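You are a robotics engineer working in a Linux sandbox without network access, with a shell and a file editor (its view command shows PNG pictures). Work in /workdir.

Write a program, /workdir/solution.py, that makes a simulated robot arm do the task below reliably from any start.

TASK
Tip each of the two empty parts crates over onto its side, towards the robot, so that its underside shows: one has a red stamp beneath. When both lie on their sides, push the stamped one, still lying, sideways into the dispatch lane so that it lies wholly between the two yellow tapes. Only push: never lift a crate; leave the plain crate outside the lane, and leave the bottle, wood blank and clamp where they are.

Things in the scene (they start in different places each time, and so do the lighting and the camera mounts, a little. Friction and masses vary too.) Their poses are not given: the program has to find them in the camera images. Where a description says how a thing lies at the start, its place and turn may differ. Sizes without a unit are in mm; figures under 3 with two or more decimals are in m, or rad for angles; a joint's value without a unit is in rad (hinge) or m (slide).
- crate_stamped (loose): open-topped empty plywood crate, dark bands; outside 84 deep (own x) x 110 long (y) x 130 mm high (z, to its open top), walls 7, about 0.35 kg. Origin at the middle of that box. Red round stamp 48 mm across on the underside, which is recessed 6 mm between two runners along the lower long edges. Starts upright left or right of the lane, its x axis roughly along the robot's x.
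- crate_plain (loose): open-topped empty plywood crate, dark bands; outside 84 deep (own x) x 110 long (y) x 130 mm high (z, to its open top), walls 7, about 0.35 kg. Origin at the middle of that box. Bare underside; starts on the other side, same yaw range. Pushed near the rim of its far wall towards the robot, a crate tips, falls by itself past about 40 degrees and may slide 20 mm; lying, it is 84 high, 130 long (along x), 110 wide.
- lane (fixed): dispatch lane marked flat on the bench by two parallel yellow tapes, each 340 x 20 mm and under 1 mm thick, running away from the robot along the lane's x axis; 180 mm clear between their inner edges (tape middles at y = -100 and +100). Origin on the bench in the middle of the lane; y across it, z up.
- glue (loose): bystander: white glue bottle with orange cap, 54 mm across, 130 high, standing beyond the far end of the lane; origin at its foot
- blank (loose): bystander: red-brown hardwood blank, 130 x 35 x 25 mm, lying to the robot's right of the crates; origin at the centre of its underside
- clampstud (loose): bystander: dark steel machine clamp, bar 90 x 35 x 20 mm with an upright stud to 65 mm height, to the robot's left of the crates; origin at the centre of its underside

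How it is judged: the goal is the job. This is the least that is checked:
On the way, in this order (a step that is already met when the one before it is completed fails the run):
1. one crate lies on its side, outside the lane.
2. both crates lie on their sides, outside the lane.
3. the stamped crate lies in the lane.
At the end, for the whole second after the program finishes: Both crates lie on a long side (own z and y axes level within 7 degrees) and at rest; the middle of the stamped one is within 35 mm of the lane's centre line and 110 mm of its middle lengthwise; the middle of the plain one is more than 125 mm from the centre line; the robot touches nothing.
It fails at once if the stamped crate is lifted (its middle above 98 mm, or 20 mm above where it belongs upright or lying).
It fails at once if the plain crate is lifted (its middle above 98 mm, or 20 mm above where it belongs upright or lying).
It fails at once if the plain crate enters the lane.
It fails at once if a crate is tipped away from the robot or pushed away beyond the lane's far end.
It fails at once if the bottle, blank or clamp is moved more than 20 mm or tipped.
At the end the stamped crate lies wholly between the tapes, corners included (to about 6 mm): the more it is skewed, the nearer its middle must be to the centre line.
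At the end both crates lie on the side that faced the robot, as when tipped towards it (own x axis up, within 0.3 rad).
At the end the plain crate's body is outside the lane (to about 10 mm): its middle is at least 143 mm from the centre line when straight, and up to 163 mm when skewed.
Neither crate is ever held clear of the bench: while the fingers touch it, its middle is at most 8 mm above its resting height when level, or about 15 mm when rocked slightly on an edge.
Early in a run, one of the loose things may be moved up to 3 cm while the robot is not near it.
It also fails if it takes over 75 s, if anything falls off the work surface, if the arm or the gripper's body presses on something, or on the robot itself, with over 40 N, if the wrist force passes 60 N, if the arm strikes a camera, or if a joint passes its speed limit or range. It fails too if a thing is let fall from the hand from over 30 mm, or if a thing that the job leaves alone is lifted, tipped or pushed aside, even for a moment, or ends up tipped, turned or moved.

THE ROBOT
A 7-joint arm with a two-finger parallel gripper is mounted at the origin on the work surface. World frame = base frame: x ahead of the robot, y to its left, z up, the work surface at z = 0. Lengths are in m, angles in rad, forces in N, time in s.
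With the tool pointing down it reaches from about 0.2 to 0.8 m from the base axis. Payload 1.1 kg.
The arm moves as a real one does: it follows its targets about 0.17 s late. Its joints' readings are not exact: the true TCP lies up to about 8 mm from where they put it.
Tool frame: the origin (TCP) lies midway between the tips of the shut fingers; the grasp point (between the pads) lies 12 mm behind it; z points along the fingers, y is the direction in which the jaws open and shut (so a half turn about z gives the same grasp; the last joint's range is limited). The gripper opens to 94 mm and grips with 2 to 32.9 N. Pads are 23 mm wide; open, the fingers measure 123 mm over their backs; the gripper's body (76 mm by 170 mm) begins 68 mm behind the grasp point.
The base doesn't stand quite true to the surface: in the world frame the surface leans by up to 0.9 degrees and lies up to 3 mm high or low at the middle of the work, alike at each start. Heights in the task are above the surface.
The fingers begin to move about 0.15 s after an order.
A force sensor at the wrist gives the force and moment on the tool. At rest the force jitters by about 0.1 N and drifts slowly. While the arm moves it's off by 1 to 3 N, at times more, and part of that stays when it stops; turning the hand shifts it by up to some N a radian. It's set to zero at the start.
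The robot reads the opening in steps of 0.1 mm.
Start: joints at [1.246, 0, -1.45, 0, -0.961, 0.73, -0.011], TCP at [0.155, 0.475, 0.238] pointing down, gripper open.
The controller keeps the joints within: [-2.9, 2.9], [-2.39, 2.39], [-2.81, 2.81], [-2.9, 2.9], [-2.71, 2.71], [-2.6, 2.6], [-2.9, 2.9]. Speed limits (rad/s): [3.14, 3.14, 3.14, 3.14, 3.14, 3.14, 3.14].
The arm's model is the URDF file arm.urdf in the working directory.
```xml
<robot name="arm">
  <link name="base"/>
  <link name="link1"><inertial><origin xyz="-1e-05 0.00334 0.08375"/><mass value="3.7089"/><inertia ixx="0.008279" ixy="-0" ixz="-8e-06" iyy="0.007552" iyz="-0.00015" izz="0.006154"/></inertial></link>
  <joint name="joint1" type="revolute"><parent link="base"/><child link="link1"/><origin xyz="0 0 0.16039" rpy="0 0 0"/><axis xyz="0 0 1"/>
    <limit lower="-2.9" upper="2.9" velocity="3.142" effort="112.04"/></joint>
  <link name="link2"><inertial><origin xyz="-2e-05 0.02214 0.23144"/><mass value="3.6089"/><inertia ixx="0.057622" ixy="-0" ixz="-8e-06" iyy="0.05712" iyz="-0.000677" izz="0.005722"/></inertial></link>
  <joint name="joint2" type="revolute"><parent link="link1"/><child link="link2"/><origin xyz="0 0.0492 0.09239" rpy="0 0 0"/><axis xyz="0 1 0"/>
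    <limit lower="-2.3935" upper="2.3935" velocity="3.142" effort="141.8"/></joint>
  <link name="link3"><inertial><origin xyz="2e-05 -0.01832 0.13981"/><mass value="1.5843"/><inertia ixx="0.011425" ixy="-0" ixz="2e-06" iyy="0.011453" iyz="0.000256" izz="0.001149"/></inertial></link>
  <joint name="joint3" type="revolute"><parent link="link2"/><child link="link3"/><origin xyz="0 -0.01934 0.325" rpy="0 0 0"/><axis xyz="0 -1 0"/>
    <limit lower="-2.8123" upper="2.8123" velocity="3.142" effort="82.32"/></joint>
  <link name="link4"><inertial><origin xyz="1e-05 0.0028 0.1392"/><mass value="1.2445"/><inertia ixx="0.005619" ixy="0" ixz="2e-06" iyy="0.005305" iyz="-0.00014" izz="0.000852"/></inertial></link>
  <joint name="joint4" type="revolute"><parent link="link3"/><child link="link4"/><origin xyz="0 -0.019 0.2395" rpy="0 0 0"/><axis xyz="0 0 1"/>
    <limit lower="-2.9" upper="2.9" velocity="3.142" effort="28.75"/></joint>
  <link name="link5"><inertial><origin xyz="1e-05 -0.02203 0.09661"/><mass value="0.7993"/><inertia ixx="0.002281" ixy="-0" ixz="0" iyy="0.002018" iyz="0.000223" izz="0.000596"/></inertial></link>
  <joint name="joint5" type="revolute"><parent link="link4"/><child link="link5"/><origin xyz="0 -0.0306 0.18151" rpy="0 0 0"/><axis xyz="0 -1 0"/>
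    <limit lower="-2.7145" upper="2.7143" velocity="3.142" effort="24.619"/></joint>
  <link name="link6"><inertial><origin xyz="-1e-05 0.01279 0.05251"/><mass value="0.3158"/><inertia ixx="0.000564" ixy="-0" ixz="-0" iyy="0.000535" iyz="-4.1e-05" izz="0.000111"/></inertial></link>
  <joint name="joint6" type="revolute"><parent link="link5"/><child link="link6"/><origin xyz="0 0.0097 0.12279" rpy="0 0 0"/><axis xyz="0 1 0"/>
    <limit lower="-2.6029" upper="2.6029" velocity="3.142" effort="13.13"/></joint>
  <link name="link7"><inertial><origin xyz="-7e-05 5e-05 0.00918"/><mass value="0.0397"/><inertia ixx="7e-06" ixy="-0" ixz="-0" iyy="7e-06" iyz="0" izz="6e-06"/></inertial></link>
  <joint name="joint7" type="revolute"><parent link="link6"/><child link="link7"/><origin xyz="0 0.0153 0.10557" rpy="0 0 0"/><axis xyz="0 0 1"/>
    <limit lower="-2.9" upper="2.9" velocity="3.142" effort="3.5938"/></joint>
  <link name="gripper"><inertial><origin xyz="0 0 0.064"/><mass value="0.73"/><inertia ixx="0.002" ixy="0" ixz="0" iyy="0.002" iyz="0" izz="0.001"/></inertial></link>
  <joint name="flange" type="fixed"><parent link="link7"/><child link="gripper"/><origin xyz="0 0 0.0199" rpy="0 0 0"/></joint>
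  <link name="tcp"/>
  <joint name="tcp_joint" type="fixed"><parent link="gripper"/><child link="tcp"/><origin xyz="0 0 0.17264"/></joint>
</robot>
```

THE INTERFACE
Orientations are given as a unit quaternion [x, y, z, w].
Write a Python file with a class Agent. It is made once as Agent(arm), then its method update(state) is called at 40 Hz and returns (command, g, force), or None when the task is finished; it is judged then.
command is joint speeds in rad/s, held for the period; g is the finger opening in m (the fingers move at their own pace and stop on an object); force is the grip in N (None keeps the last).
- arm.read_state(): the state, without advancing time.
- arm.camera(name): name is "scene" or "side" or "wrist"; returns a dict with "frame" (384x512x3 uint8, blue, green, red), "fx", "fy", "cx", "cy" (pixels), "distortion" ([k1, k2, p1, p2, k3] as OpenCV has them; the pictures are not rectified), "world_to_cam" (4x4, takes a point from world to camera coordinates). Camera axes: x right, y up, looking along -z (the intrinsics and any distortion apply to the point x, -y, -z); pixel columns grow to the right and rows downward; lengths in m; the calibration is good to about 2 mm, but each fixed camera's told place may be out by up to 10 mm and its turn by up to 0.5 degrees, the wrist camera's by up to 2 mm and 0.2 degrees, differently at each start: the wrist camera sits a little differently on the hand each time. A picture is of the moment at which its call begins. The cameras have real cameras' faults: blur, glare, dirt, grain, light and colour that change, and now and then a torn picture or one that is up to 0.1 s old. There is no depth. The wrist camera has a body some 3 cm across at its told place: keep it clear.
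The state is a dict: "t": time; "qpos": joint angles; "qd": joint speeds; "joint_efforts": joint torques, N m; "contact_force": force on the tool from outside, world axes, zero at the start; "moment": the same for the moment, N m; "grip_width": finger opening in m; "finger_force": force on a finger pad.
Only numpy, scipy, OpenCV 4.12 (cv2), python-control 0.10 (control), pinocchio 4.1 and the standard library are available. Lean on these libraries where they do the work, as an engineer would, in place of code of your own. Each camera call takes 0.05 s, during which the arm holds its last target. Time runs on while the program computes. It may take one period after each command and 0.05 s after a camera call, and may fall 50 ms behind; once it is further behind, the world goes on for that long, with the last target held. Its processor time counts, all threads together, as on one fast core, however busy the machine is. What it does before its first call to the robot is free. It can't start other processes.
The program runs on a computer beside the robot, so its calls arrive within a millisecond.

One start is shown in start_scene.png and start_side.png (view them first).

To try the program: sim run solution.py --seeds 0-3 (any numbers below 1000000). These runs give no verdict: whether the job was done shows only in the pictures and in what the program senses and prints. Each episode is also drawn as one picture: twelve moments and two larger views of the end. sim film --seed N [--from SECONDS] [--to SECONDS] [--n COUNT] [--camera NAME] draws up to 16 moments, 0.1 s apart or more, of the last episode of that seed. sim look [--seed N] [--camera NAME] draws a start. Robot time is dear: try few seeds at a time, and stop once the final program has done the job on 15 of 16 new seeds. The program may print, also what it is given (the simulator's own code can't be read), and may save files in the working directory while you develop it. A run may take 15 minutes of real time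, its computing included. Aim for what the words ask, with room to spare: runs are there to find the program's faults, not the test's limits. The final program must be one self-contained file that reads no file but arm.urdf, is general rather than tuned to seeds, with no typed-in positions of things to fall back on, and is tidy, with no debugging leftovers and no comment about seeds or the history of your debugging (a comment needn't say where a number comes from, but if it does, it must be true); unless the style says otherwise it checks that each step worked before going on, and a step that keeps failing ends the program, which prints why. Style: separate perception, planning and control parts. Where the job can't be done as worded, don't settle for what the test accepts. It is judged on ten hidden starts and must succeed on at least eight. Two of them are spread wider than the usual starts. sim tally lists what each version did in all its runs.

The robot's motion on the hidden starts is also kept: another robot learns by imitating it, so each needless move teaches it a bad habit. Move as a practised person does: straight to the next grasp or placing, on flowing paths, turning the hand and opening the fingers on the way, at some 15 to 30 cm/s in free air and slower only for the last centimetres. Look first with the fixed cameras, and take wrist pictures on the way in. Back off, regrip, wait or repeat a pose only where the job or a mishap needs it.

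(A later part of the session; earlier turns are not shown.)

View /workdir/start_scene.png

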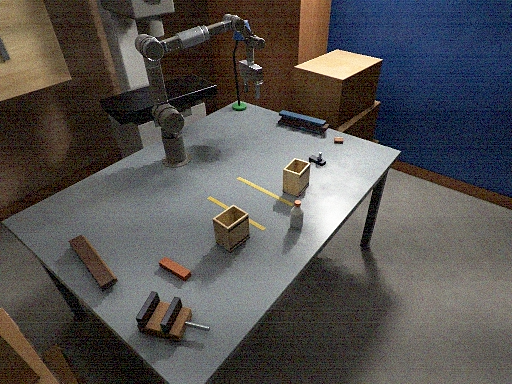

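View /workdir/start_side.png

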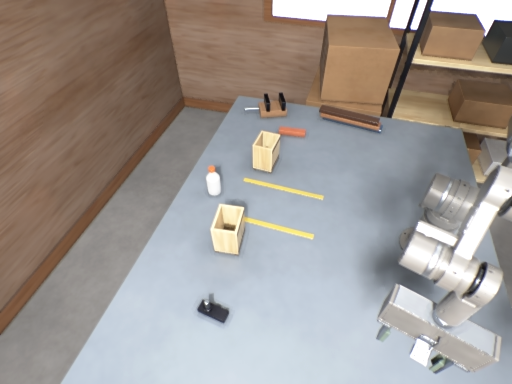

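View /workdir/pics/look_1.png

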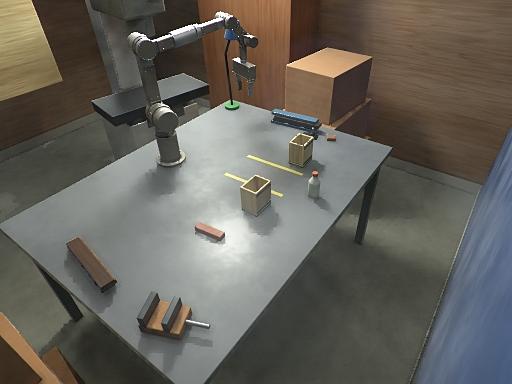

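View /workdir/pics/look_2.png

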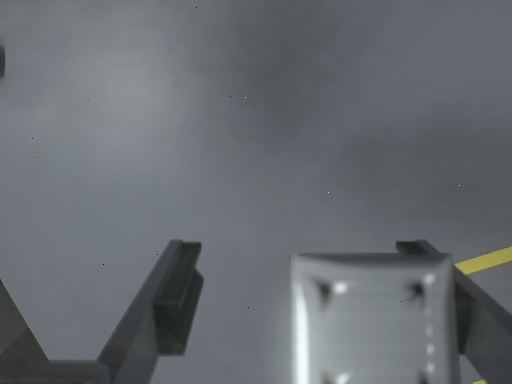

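```bash
cd /workdir; mkdir -p dev data; cat > dev/cap.py <<'E'
import numpy as np, pickle, os, glob
class Agent:
    def __init__(s, arm): s.arm=arm
    def update(s, st):
        d={'st':st}
        for n in ('scene','side','wrist'):
            d[n]=[s.arm.camera(n) for _ in range(2)]
        k=len(glob.glob('/workdir/data/cap_*'))
        pickle.dump(d,open('/workdir/data/cap_%d_%d.pkl'%(k,int(d['scene'][0]['frame'].sum())%1000),'wb'))
        np.set_printoptions(precision=4,suppress=True)
        if k==0:
            print(st)
        for n in ('scene','side','wrist'):
            c=d[n][0]; print(n,{k:v for k,v in c.items() if k not in('frame','world_to_cam')}); print(np.linalg.inv(c['world_to_cam'])[:3])
        return None
E
time sim run dev/cap.py --seeds 0-3; ls data pics
```

```text
seed 0: ran (1.6 s)
  peaks (forces smoothed over 0.04 s; joint_speed as a share of its limit): {'wrist_N': 0.01, 'joint_speed': 0.0}
  printed:
    scene {'fx': 345.12, 'fy': 344.74666666666667, 'cx': 263.21733333333333, 'cy': 191.98, 'distortion': array([-0.0546,  0.0641,  0.0003, -0.    , -0.0207])}
    [[ 0.796  -0.3759  0.4745  1.3507]
     [ 0.6053  0.4847 -0.6314 -0.9939]
     [ 0.0074  0.7898  0.6133  1.039 ]]
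    side {'fx': 312.56, 'fy': 312.12, 'cx': 259.212, 'cy': 193.892, 'distortion': array([-0.0551,  0.0623, -0.0006,  0.0009, -0.0206])}
    [[-0.9565  0.2146 -0.1976  0.3817]
     [-0.2916 -0.7219  0.6276  0.7331]
     [-0.0079  0.6579  0.7531  0.9372]]
    wrist {'fx': 349.088, 'fy': 348.608, 'cx': 258.46, 'cy': 193.14000000000001, 'distortion': array([-0.0551,  0.0614, -0.0003,  0.0012, -0.0211])}
    [[ 0.9507  0.2959  0.0923  0.1604]
     [-0.31    0.9073  0.2841  0.5596]
     [ 0.0003 -0.2987  0.9543  0.3905]]
seed 1: ran (1.6 s)
  peaks (forces smoothed over 0.04 s; joint_speed as a share of its limit): {'wrist_N': 0.01, 'joint_speed': 0.0}
  printed:
    {'t': 0.0, 'qpos': array([ 1.2455,  0.001 , -1.4515,  0.0001, -0.9613,  0.7296, -0.0105]), 'qd': array([-0.0032, -0.0002,  0.0032,  0.0032,  0.0028,  0.0018,  0.0013]), 'joint_efforts': array([  0.1888, -20.1007,  20.551 ,  -0.3851,   1.3997,  -0.0225,
             0.005 ]), 'contact_force': array([0., 0., 0.]), 'moment': array([ 0.0026, -0.006 ,  0.0018]), 'finger_force': 0.0, 'grip_width': 0.093955}
    scene {'fx': 345.12, 'fy': 344.74666666666667, 'cx': 263.21733333333333, 'cy': 191.98, 'distortion': array([-0.0546,  0.0641,  0.0003, -0.    , -0.0207])}
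    [[ 0.8119 -0.3634  0.457   1.3366]
     [ 0.5838  0.5189 -0.6245 -0.9721]
     [-0.0101  0.7738  0.6334  1.0352]]
    side {'fx': 312.56, 'fy': 312.12, 'cx': 259.212, 'cy': 193.892, 'distortion': array([-0.0551,  0.0623, -0.0006,  0.0009, -0.0206])}
    [[-0.9673  0.1856 -0.1728  0.3983]
     [-0.2535 -0.7283  0.6366  0.7301]
     [-0.0077  0.6596  0.7516  0.9338]]
    wrist {'fx': 349.088, 'fy': 348.608, 'cx': 258.46, 'cy': 193.14000000000001, 'distortion': array([-0.0551,  0.0614, -0.0003,  0.0012, -0.0211])}
    [[ 0.9507  0.2959  0.0923  0.1604]
     [-0.31    0.9073  0.2841  0.5596]
     [ 0.0003 -0.2987  0.9543  0.3905]]
seed 2: ran (1.6 s)
  peaks (forces smoothed over 0.04 s; joint_speed as a share of its limit): {'wrist_N': 0.01, 'joint_speed': 0.0}
  printed:
    scene {'fx': 345.12, 'fy': 344.74666666666667, 'cx': 263.21733333333333, 'cy': 191.98, 'distortion': array([-0.0546,  0.0641,  0.0003, -0.    , -0.0207])}
    [[ 0.8044 -0.3751  0.4608  1.322 ]
     [ 0.5939  0.4844 -0.6424 -0.9646]
     [ 0.0177  0.7904  0.6124  1.029 ]]
    side {'fx': 312.56, 'fy': 312.12, 'cx': 259.212, 'cy': 193.892, 'distortion': array([-0.0551,  0.0623, -0.0006,  0.0009, -0.0206])}
    [[-0.952   0.2294 -0.2025  0.3843]
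     [-0.306  -0.7133  0.6305  0.7436]
     [ 0.0002  0.6622  0.7493  0.9423]]
    wrist {'fx': 349.088, 'fy': 348.608, 'cx': 258.46, 'cy': 193.14000000000001, 'distortion': array([-0.0551,  0.0614, -0.0003,  0.0012, -0.0211])}
    [[ 0.9507  0.2959  0.0923  0.1604]
     [-0.31    0.9073  0.2841  0.5596]
     [ 0.0003 -0.2987  0.9543  0.3905]]
seed 3: ran (1.6 s)
  peaks (forces smoothed over 0.04 s; joint_speed as a share of its limit): {'wrist_N': 0.01, 'joint_speed': 0.0}
  printed:
    scene {'fx': 345.12, 'fy': 344.74666666666667, 'cx': 263.21733333333333, 'cy': 191.98, 'distortion': array([-0.0546,  0.0641,  0.0003, -0.    , -0.0207])}
    [[ 0.7984 -0.373   0.4726  1.3403]
     [ 0.6021  0.4941 -0.6272 -0.9639]
     [ 0.0004  0.7853  0.6191  1.0301]]
    side {'fx': 312.56, 'fy': 312.12, 'cx': 259.212, 'cy': 193.892, 'distortion': array([-0.0551,  0.0623, -0.0006,  0.0009, -0.0206])}
    [[-0.9615  0.209  -0.1787  0.3991]
     [-0.275  -0.7296  0.6262  0.7474]
     [ 0.0005  0.6512  0.7589  0.932 ]]
    wrist {'fx': 349.088, 'fy': 348.608, 'cx': 258.46, 'cy': 193.14000000000001, 'distortion': array([-0.0551,  0.0614, -0.0003,  0.0012, -0.0211])}
    [[ 0.9507  0.2959  0.0923  0.1604]
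     [-0.31    0.9073  0.2841  0.5596]
     [ 0.0003 -0.2987  0.9543  0.3905]]
4 run
data:
cap_0_975.pkl
cap_1_848.pkl
cap_2_732.pkl
cap_3_85.pkl

pics:
look_1.png
look_2.png

real	0m5.057s
user	0m0.029s
sys	0m0.008s
```

```bash
cd /workdir; cat > dev/v.py <<'E'
import pickle,glob,cv2,numpy as np
fs=sorted(glob.glob('data/cap_*'))
rows=[]
for f in fs:
    d=pickle.load(open(f,'rb'))
    a=d['scene'][0]['frame'][110:290,150:390]; b=d['side'][0]['frame'][100:280,150:390]
    rows.append(np.hstack([cv2.resize(x,None,fx=3,fy=3,interpolation=cv2.INTER_CUBIC) for x in (a,b)]))
cv2.imwrite('pics/a.png',np.vstack(rows[:2]));cv2.imwrite('pics/b.png',np.vstack(rows[2:]))
cv2.imwrite('pics/c.png',np.vstack([np.hstack([pickle.load(open(f,'rb'))[n][0]['frame'] for f in fs]) for n in ('scene','side','wrist')]))
E
python3 dev/v.py
```

View /workdir/pics/a.png

View /workdir/pics/b.png

View /workdir/pics/c.png

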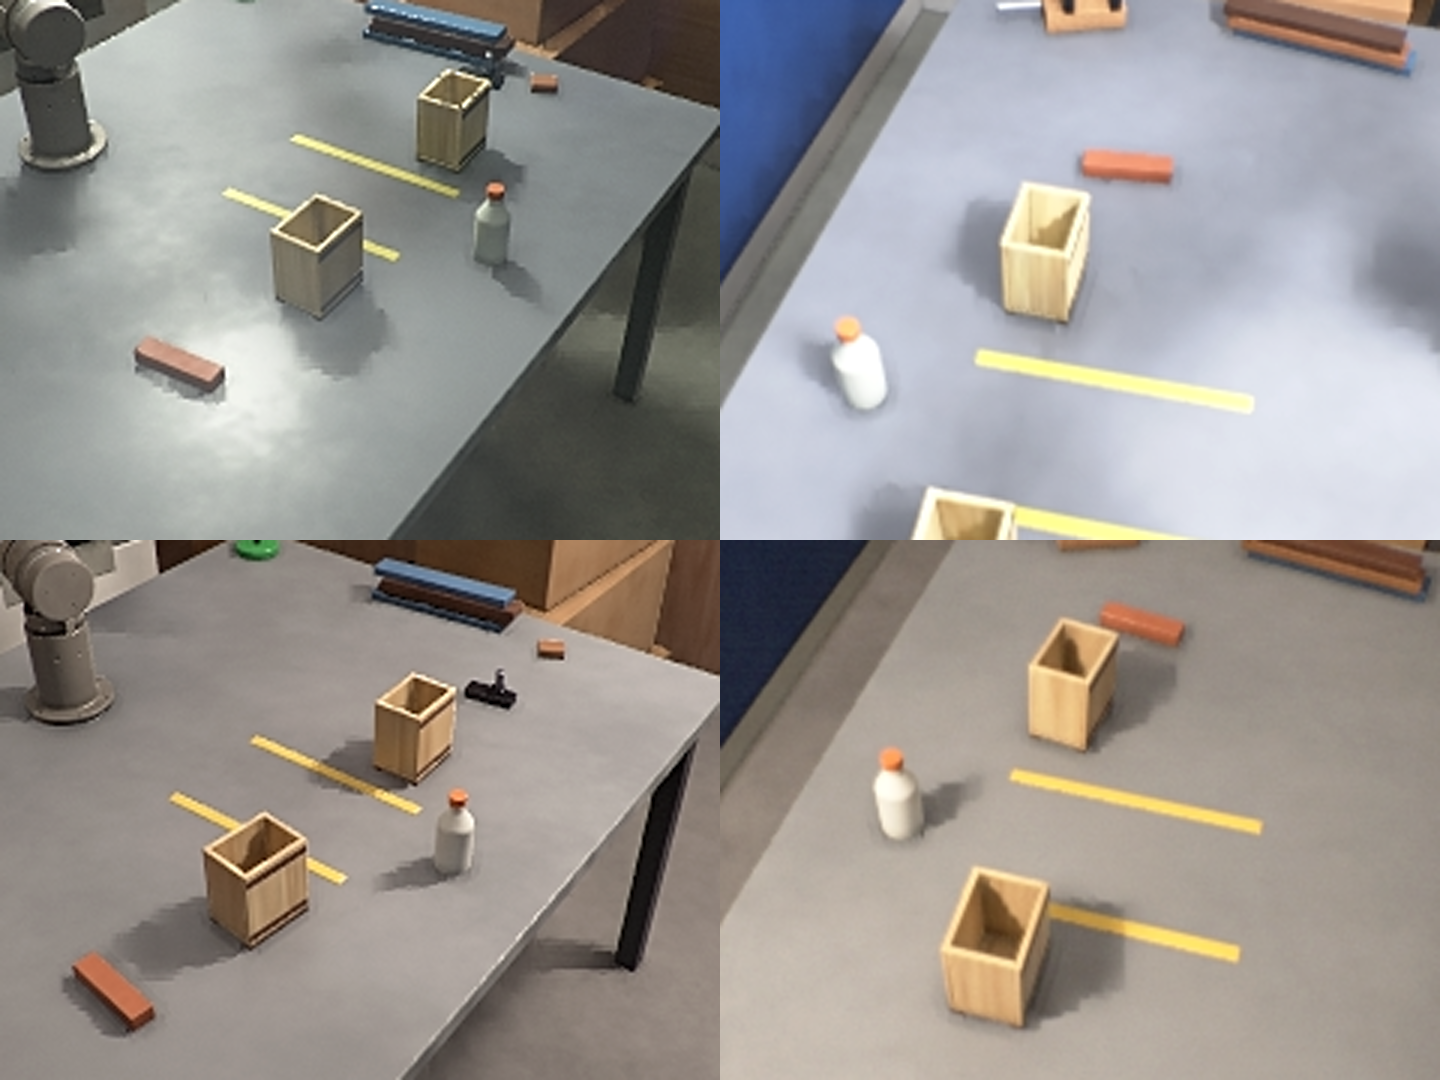

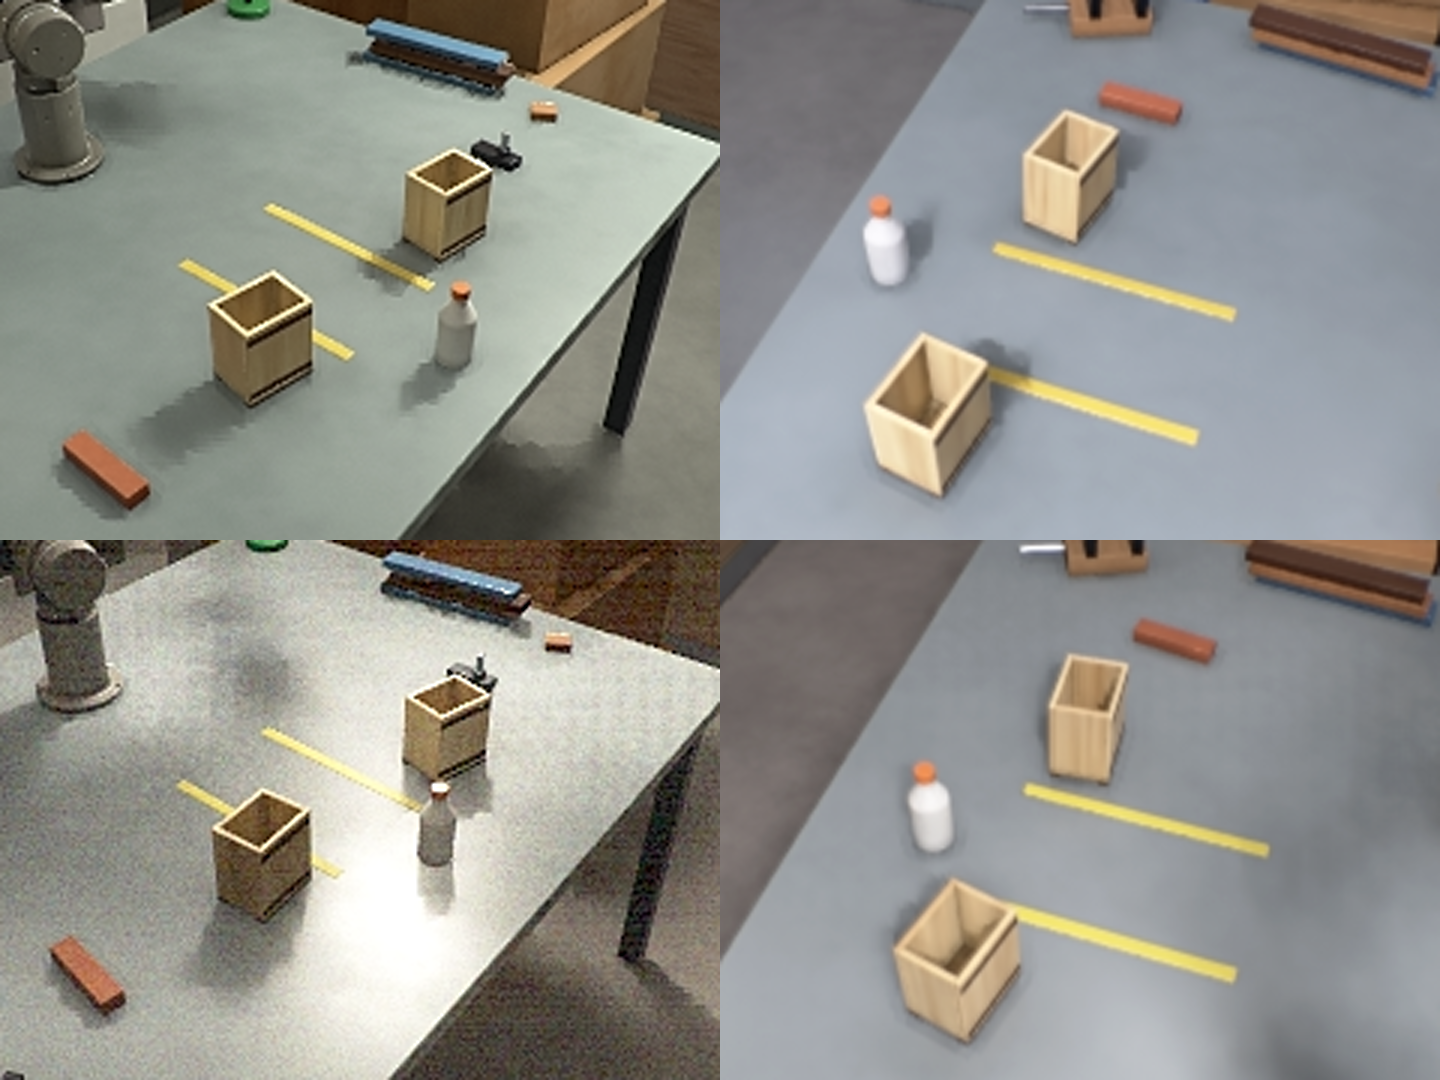

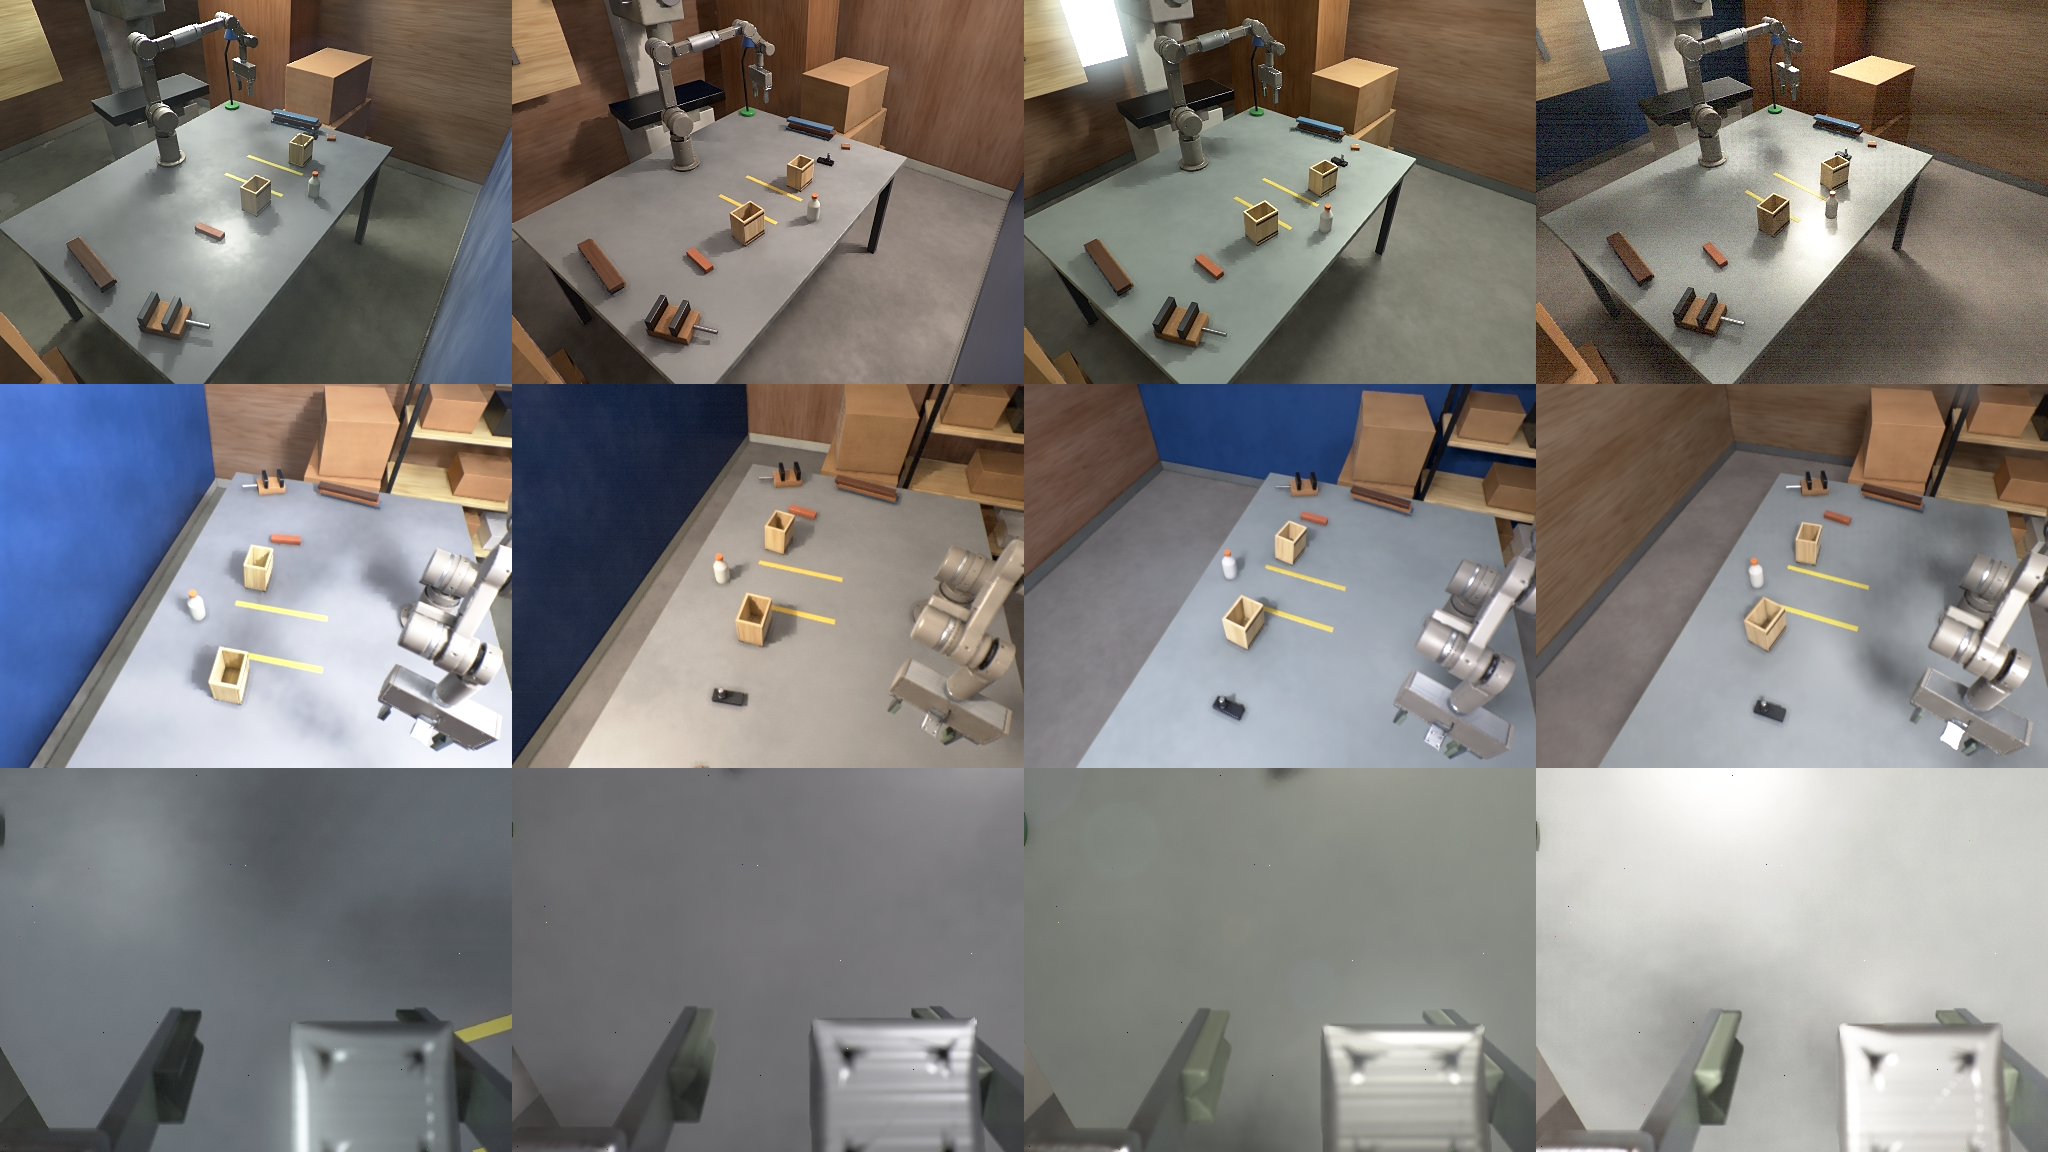

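```bash
cd /workdir; cat > dev/g.py <<'E'
import pickle,glob,cv2,numpy as np,pinocchio as pin
np.set_printoptions(precision=4,suppress=True)
fs=sorted(glob.glob('data/cap_*'))
m=pin.buildModelFromUrdf('arm.urdf');D=m.createData();f=m.getFrameId('tcp')
def proj(c,P):
    T=c['world_to_cam'];p=P@T[:3,:3].T+T[:3,3];p=p*[1,-1,-1]
    K=np.array([[c['fx'],0,c['cx']],[0,c['fy'],c['cy']],[0,0,1]])
    return cv2.projectPoints(p.reshape(-1,3),np.zeros(3),np.zeros(3),K,c['distortion'])[0].reshape(P.shape[:-1]+(2,))
rows=[]
for fn in fs:
    d=pickle.load(open(fn,'rb'))
    pin.framesForwardKinematics(m,D,d['st']['qpos']);T=D.oMf[f].homogeneous
    print(np.linalg.inv(T)@np.linalg.inv(d['wrist'][0]['world_to_cam']))
    X,Y=np.meshgrid(np.arange(0.1,0.9,.002),np.arange(.6,-.6,-.002))
    P=np.dstack([X,Y,0*X]);r=[]
    for n in('scene','side'):
        u=proj(d[n][0],P).astype('f4');im=cv2.remap(d[n][0]['frame'],u[...,0],u[...,1],cv2.INTER_LINEAR)
        im[::50]=0;im[:,::50]=0;r.append(im)
    rows.append(np.vstack(r))
print(T)
cv2.imwrite('pics/a.png',np.hstack(rows))
E
python3 dev/g.py
```

View /workdir/pics/a.png

```text
[[ 0.0004 -0.9549 -0.297  -0.0819]
 [-1.     -0.0005  0.0003  0.0207]
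 [-0.0004  0.297  -0.9549 -0.1529]
 [ 0.      0.      0.      1.    ]]
[[ 0.0004 -0.9549 -0.297  -0.0819]
 [-1.     -0.0005  0.0003  0.0207]
 [-0.0004  0.297  -0.9549 -0.1529]
 [ 0.      0.      0.      1.    ]]
[[ 0.0004 -0.9549 -0.297  -0.0819]
 [-1.     -0.0005  0.0003  0.0207]
 [-0.0004  0.297  -0.9549 -0.1529]
 [ 0.      0.      0.      1.    ]]
[[ 0.0004 -0.9549 -0.297  -0.0819]
 [-1.     -0.0005  0.0003  0.0207]
 [-0.0004  0.297  -0.9549 -0.1529]
 [ 0.      0.      0.      1.    ]]
[[-0.3096 -0.9509 -0.0007  0.1546]
 [-0.9509  0.3096 -0.0017  0.475 ]
 [ 0.0018  0.0001 -1.      0.2377]
 [ 0.      0.      0.      1.    ]]
```

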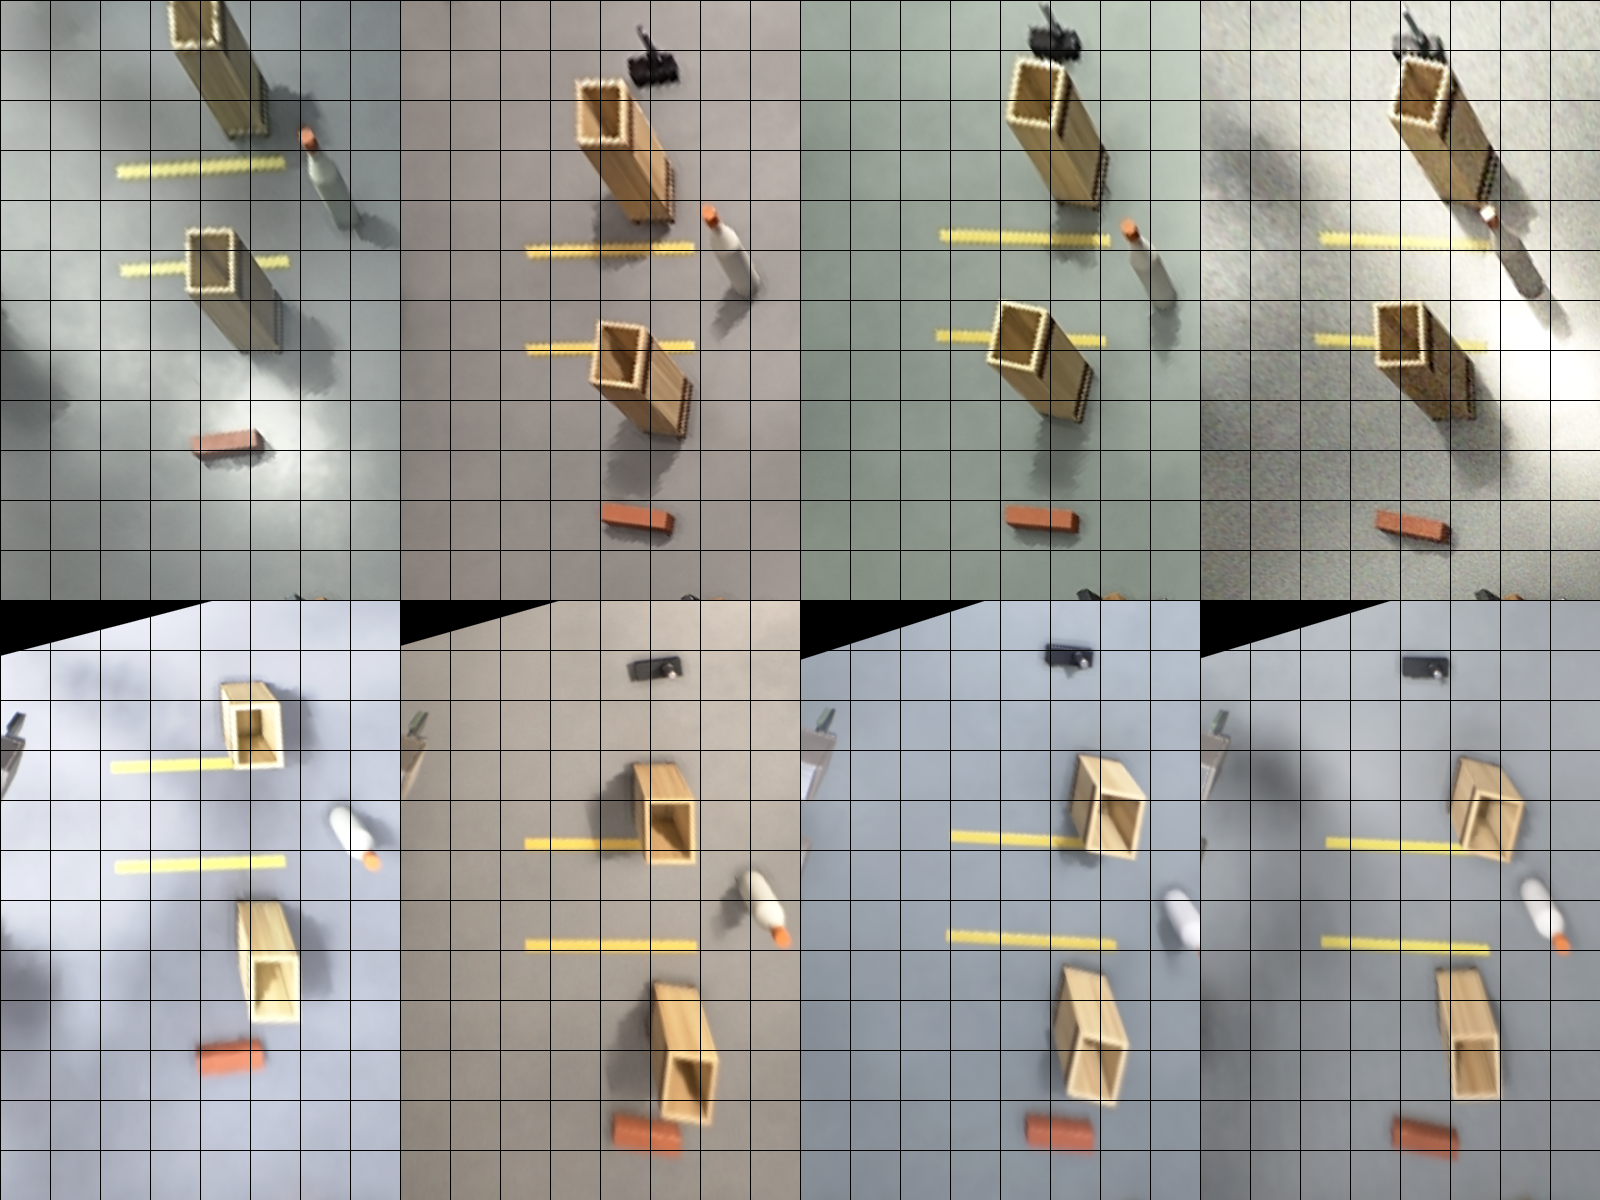

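```bash
cd /workdir; cat > dev/probe.py <<'E'
import numpy as np, pickle, pinocchio as pin, time
m=pin.buildModelFromUrdf('arm.urdf');D=m.createData();F=m.getFrameId('tcp')
def rot(h,t):
    c,s=np.cos(h),np.sin(h); z=np.array([np.sin(t)*c,np.sin(t)*s,-np.cos(t)]); x=-np.array([np.cos(t)*c,np.cos(t)*s,np.sin(t)])
    return np.c_[x,np.cross(z,x),z]
def ik(q,p):
    for _ in range(3):
        J=pin.computeFrameJacobian(m,D,q,F,pin.LOCAL_WORLD_ALIGNED); pin.framesForwardKinematics(m,D,q);T=D.oMf[F]
        e=np.r_[p[:3]-T.translation,pin.log3(rot(p[3],p[4])@T.rotation.T)]
        q=q+J.T@np.linalg.solve(J@J.T+1e-5*np.eye(6),e)
    return q
class Agent:
    def __init__(s,arm): s.arm=arm; s.q=None; s.log=[]; s.pics=[]; s.next=1.3
    def update(s,st):
        if s.q is None: s.q=st['qpos'].copy()
        t=st['t']; s.log.append((st,s.q.copy()))
        if t>s.next:
            s.pics.append((t,'wrist',s.arm.camera('wrist'),st)); s.next=t+.2; t=s.arm.read_state()['t']
        if t>4.2:
            for n in('scene','side'): s.pics.append((t,n,s.arm.camera(n),st))
            pickle.dump((s.log,s.pics),open('/workdir/data/probe.pkl','wb')); return None
        u=np.clip((t+.025)/3.2,0,1); u=u*u*(3-2*u)
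        a=np.array([.1546,.475,.2377,1.256,0]); b=np.array([.70,.21,.2,0,0])
        q=ik(s.q,a+u*(b-a)); c=(q-s.q)/.025; s.q=q
        return c,0.06,None
E
sim run dev/probe.py --seeds 2
cat > dev/pv.py <<'E'
import pickle,numpy as np,cv2,sys
sys.path.insert(0,'dev'); from probe import *
np.set_printoptions(precision=4,suppress=True,linewidth=200)
log,pics=pickle.load(open('data/probe.pkl','rb'))
def fk(q): pin.framesForwardKinematics(m,D,q); return D.oMf[F].homogeneous.copy()
pp=None
for st,q in log:
    a=fk(st['qpos'])[:3,3];b=fk(q)[:3,3]
    v=pin.computeFrameJacobian(m,D,st['qpos'],F,pin.LOCAL_WORLD_ALIGNED)[:3]@st['qd']
    if st['t']<.5 or 1.1<st['t']<2 or st['t']>3.1: print('%.3f'%st['t'],a,b-a,'%.3f'%np.linalg.norm(v),st['contact_force'].round(1),round(st['grip_width'],4))
print(log[-1][0]['qpos'],log[-1][1])
for t,n,c,st in pics[:4]: print((np.linalg.inv(fk(st['qpos']))@np.linalg.inv(c['world_to_cam']))[:3,3])
ims=[c['frame'] for _,_,c,_ in pics][-12:]
cv2.imwrite('pics/a.png',np.vstack([np.hstack(ims[i:i+4]) for i in(0,4,8)]))
E
python3 dev/pv.py
```

View /workdir/pics/a.png

```text
seed 2: ran (5.67 s)
  peaks (forces smoothed over 0.04 s; joint_speed as a share of its limit): {'wrist_N': 0.8, 'joint_speed': 0.17}
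seed 2 drawn, picture: /workdir/pics/film_5_2.png
1 run
0.000 [0.1546 0.475  0.2377] [0. 0. 0.] 0.001 [0. 0. 0.] 0.094
0.025 [0.1546 0.475  0.2377] [ 0.0001 -0.0001  0.    ] 0.002 [-0.  0. -0.] 0.094
0.050 [0.1546 0.475  0.2377] [ 0.0004 -0.0002 -0.    ] 0.001 [-0.   0.  -0.1] 0.094
0.075 [0.1546 0.475  0.2377] [ 0.0009 -0.0004 -0.    ] 0.002 [-0.1 -0.  -0. ] 0.094
0.100 [0.1546 0.475  0.2377] [ 0.0015 -0.0008 -0.0001] 0.002 [ 0.  -0.  -0.1] 0.094
0.125 [0.1546 0.475  0.2377] [ 0.0024 -0.0012 -0.0001] 0.002 [-0.1  0.   0.1] 0.094
0.150 [0.1546 0.475  0.2377] [ 0.0035 -0.0017 -0.0002] 0.001 [-0. -0.  0.] 0.094
0.175 [0.1546 0.475  0.2377] [ 0.0047 -0.0023 -0.0003] 0.001 [-0.  -0.1  0. ] 0.0925
0.200 [0.1546 0.475  0.2377] [ 0.0061 -0.003  -0.0004] 0.001 [-0.1 -0.1 -0.1] 0.0896
0.225 [0.1547 0.475  0.2377] [ 0.0076 -0.0037 -0.0005] 0.010 [-0.6  0.5 -0.1] 0.0857
0.250 [0.1551 0.475  0.2378] [ 0.009  -0.0046 -0.0008] 0.026 [-0.1 -0.3  0.1] 0.0814
0.275 [0.1558 0.4749 0.2381] [ 0.0102 -0.0055 -0.0012] 0.035 [-0.4 -0.3 -0. ] 0.0767
0.300 [0.1568 0.4748 0.2384] [ 0.0112 -0.0063 -0.0016] 0.050 [-0.6  0.1 -0.4] 0.0719
0.325 [0.1581 0.4745 0.2388] [ 0.0122 -0.0071 -0.0022] 0.058 [-0.5 -0.1 -0.1] 0.0672
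0.350 [0.1596 0.4741 0.2392] [ 0.0131 -0.0079 -0.0027] 0.070 [-0.8 -0.3 -0.3] 0.0643
0.375 [0.1614 0.4737 0.2396] [ 0.014  -0.0088 -0.0033] 0.077 [-0.7  0.  -0.9] 0.0626
0.400 [0.1633 0.4732 0.24  ] [ 0.0147 -0.0096 -0.0039] 0.088 [-0.7  0.1 -0.4] 0.0615
0.425 [0.1654 0.4725 0.2403] [ 0.0155 -0.0103 -0.0044] 0.092 [-0.6 -0.2 -0.4] 0.0608
0.450 [0.1677 0.4716 0.2403] [ 0.0162 -0.0109 -0.0046] 0.103 [ 0.  -0.2 -0.4] 0.0605
0.475 [0.1701 0.4705 0.2402] [ 0.017  -0.0113 -0.0047] 0.108 [ 0.2  0.6 -0.3] 0.0603
1.125 [0.2724 0.4153 0.2329] [ 0.037  -0.0155 -0.0059] 0.237 [-0.2 -0.4  0.7] 0.06
1.150 [0.2775 0.4124 0.232 ] [ 0.0377 -0.0155 -0.0054] 0.242 [-0.5 -0.9  1.4] 0.06
1.175 [0.2827 0.4094 0.231 ] [ 0.0385 -0.0153 -0.0048] 0.244 [-1.2 -0.9 -0.3] 0.06
1.200 [0.288  0.4065 0.23  ] [ 0.0391 -0.0153 -0.0042] 0.246 [-1.3 -0.7 -0.3] 0.06
1.225 [0.2935 0.4036 0.2292] [ 0.0397 -0.0154 -0.0039] 0.249 [-1.2 -1.5  0.1] 0.06
1.250 [0.2991 0.4008 0.2286] [ 0.0402 -0.0156 -0.0036] 0.254 [-0.5 -1.  -0.8] 0.06
1.275 [0.3049 0.3982 0.228 ] [ 0.0405 -0.0159 -0.0035] 0.258 [-1.1 -1.7  0.6] 0.06
1.300 [0.3107 0.3955 0.2276] [ 0.0408 -0.0162 -0.0035] 0.261 [-0.2 -1.8 -0.5] 0.06
1.325 [0.3167 0.3929 0.2272] [ 0.041  -0.0166 -0.0036] 0.264 [-0.7 -1.4 -0.9] 0.06
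1.400 [0.3344 0.3846 0.2261] [ 0.042  -0.0174 -0.0037] 0.244 [ 1.3 -2.  -1.4] 0.06
1.425 [0.3395 0.3821 0.2257] [ 0.0432 -0.0179 -0.0038] 0.218 [ 0.3 -1.5 -1.4] 0.06
1.450 [0.3445 0.3796 0.2254] [ 0.0446 -0.0185 -0.0039] 0.240 [-1.1  0.3 -1.3] 0.06
1.475 [0.3501 0.3768 0.225 ] [ 0.0453 -0.0188 -0.004 ] 0.262 [-0.5 -0.1 -1.5] 0.06
1.500 [0.3563 0.3738 0.2247] [ 0.0455 -0.0189 -0.0041] 0.284 [-0.2 -1.1 -0.9] 0.06
1.525 [0.3628 0.3708 0.2244] [ 0.0453 -0.019  -0.0042] 0.295 [ 0.1 -0.2 -1.6] 0.06
1.550 [0.3695 0.3677 0.224 ] [ 0.045  -0.019  -0.0043] 0.298 [-0.1  0.1 -0.9] 0.06
1.625 [0.3892 0.3583 0.2226] [ 0.0444 -0.0189 -0.0042] 0.272 [ 0.9 -1.3 -0.8] 0.06
1.650 [0.3949 0.3555 0.2221] [ 0.0452 -0.0192 -0.0041] 0.239 [-0.1 -0.6 -0.3] 0.06
1.675 [0.4002 0.3528 0.2217] [ 0.0463 -0.0196 -0.0041] 0.252 [-1.   0.1 -0.5] 0.06
1.700 [0.406  0.3497 0.2213] [ 0.0468 -0.0196 -0.0042] 0.274 [-0.9 -1.  -0.9] 0.06
1.725 [0.4124 0.3466 0.221 ] [ 0.0468 -0.0196 -0.0043] 0.295 [-0.7 -1.4 -0.9] 0.06
1.750 [0.4193 0.3435 0.2207] [ 0.0463 -0.0196 -0.0045] 0.306 [-0.8 -1.4 -0.3] 0.06
1.775 [0.4262 0.3403 0.2203] [ 0.0457 -0.0195 -0.0045] 0.308 [-0.5 -0.9 -0.3] 0.06
1.850 [0.4463 0.3307 0.2189] [ 0.0444 -0.019  -0.0044] 0.273 [ 0.5 -0.9 -0.5] 0.06
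1.875 [0.452  0.3279 0.2183] [ 0.0449 -0.0193 -0.0043] 0.236 [ 0.  -1.4  0.7] 0.06
1.900 [0.4573 0.3251 0.2179] [ 0.0458 -0.0195 -0.0043] 0.251 [-1.9 -0.6  1.4] 0.06
1.925 [0.4631 0.3221 0.2175] [ 0.0462 -0.0194 -0.0043] 0.271 [-2.8 -1.   0.2] 0.06
1.950 [0.4694 0.319  0.2173] [ 0.0459 -0.0193 -0.0045] 0.292 [-2.7 -0.5 -0.1] 0.06
1.975 [0.4762 0.3159 0.217 ] [ 0.0453 -0.0191 -0.0046] 0.302 [-1.8  0.2 -1.1] 0.06
3.175 [0.6918 0.2112 0.2027] [ 0.0081 -0.0012 -0.0027] 0.073 [-0.9 -1.4  0.2] 0.06
3.200 [0.6933 0.2107 0.2026] [ 0.0067 -0.0007 -0.0026] 0.060 [-1.3 -1.2  0.2] 0.06
3.225 [0.6946 0.2104 0.2024] [ 0.0054 -0.0004 -0.0024] 0.048 [-1.  -1.3 -0.1] 0.06
3.250 [0.6957 0.2101 0.2022] [ 0.0043 -0.0001 -0.0022] 0.043 [-1.3 -1.   0. ] 0.06
3.275 [0.6967 0.2098 0.202 ] [ 0.0033  0.0002 -0.002 ] 0.035 [-1.1 -0.9 -0.4] 0.06
3.300 [0.6975 0.2097 0.2019] [ 0.0025  0.0003 -0.0019] 0.029 [-1.  -1.3  0.1] 0.06
3.325 [0.6981 0.2096 0.2017] [ 0.0019  0.0004 -0.0017] 0.023 [-1.  -1.1  0.2] 0.06
3.400 [0.6992 0.2097 0.2014] [ 0.0008  0.0003 -0.0014] 0.010 [-1.1 -0.8 -0. ] 0.06
3.425 [0.6994 0.2097 0.2014] [ 0.0006  0.0003 -0.0014] 0.009 [-1.1 -0.9  0. ] 0.06
3.450 [0.6995 0.2098 0.2013] [ 0.0005  0.0002 -0.0013] 0.006 [-1.3 -0.7 -0. ] 0.06
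3.475 [0.6997 0.2098 0.2013] [ 0.0003  0.0002 -0.0013] 0.006 [-1.3 -0.8  0. ] 0.06
3.500 [0.6998 0.2098 0.2013] [ 0.0002  0.0002 -0.0013] 0.005 [-1.2 -0.9  0.1] 0.06
3.525 [0.6999 0.2099 0.2013] [ 0.0001  0.0001 -0.0013] 0.004 [-1.1 -0.9  0.1] 0.06
3.550 [0.7    0.2099 0.2013] [ 0.      0.0001 -0.0013] 0.003 [-1.1 -0.9  0.1] 0.06
3.625 [0.7001 0.2099 0.2013] [-0.0001  0.0001 -0.0013] 0.003 [-1.2 -1.1  0.1] 0.06
3.650 [0.7002 0.21   0.2013] [-0.0002  0.     -0.0013] 0.002 [-1.2 -1.   0.1] 0.06
3.675 [0.7002 0.21   0.2013] [-0.0002  0.     -0.0013] 0.003 [-1.3 -1.   0.2] 0.06
3.700 [0.7002 0.21   0.2012] [-0.0002  0.     -0.0012] 0.001 [-1.2 -1.   0.2] 0.06
3.725 [0.7003 0.21   0.2012] [-0.0003  0.     -0.0012] 0.001 [-1.3 -0.9  0.2] 0.06
3.750 [0.7003 0.21   0.2012] [-0.0003  0.     -0.0012] 0.003 [-1.3 -0.9  0.3] 0.06
3.775 [0.7003 0.21   0.2011] [-0.0003  0.     -0.0011] 0.003 [-1.4 -0.8  0.2] 0.06
3.850 [0.7003 0.21   0.2011] [-0.0003 -0.     -0.0011] 0.002 [-1.3 -0.8  0.3] 0.06
3.875 [0.7003 0.21   0.201 ] [-0.0003 -0.     -0.001 ] 0.004 [-1.3 -0.8  0.3] 0.06
3.900 [0.7004 0.21   0.201 ] [-0.0004 -0.     -0.001 ] 0.003 [-1.3 -0.9  0.2] 0.06
3.925 [0.7004 0.21   0.201 ] [-0.0004 -0.     -0.001 ] 0.001 [-1.2 -0.8  0.3] 0.06
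3.950 [0.7004 0.21   0.201 ] [-0.0004 -0.     -0.001 ] 0.003 [-1.2 -0.8  0.3] 0.06
3.975 [0.7004 0.21   0.201 ] [-0.0004 -0.     -0.001 ] 0.001 [-1.3 -0.8  0.3] 0.06
4.000 [0.7004 0.21   0.201 ] [-0.0004 -0.     -0.001 ] 0.002 [-1.2 -0.8  0.3] 0.06
4.075 [0.7004 0.21   0.201 ] [-0.0004 -0.     -0.001 ] 0.001 [-1.2 -0.9  0.2] 0.06
4.100 [0.7004 0.21   0.201 ] [-0.0004 -0.     -0.001 ] 0.003 [-1.2 -0.9  0.2] 0.06
4.125 [0.7004 0.21   0.201 ] [-0.0004 -0.     -0.001 ] 0.002 [-1.3 -0.9  0.3] 0.06
4.150 [0.7004 0.21   0.201 ] [-0.0004 -0.     -0.001 ] 0.002 [-1.3 -0.8  0.3] 0.06
4.175 [0.7004 0.21   0.201 ] [-0.0004 -0.     -0.001 ] 0.002 [-1.3 -0.9  0.3] 0.06
4.200 [0.7004 0.21   0.201 ] [-0.0004 -0.     -0.001 ] 0.001 [-1.3 -0.9  0.3] 0.06
4.225 [0.7004 0.21   0.201 ] [-0.0004 -0.     -0.001 ] 0.002 [-1.2 -0.8  0.2] 0.06
[ 0.2841  0.6964 -0.7317  0.0001 -0.6804  1.0313  0.2843] [ 0.2843  0.697  -0.7327  0.     -0.6806  1.0313  0.2843]
[-0.0819  0.0207 -0.1529]
[-0.0819  0.0207 -0.1529]
[-0.0819  0.0207 -0.1529]
[-0.0819  0.0207 -0.1529]
```

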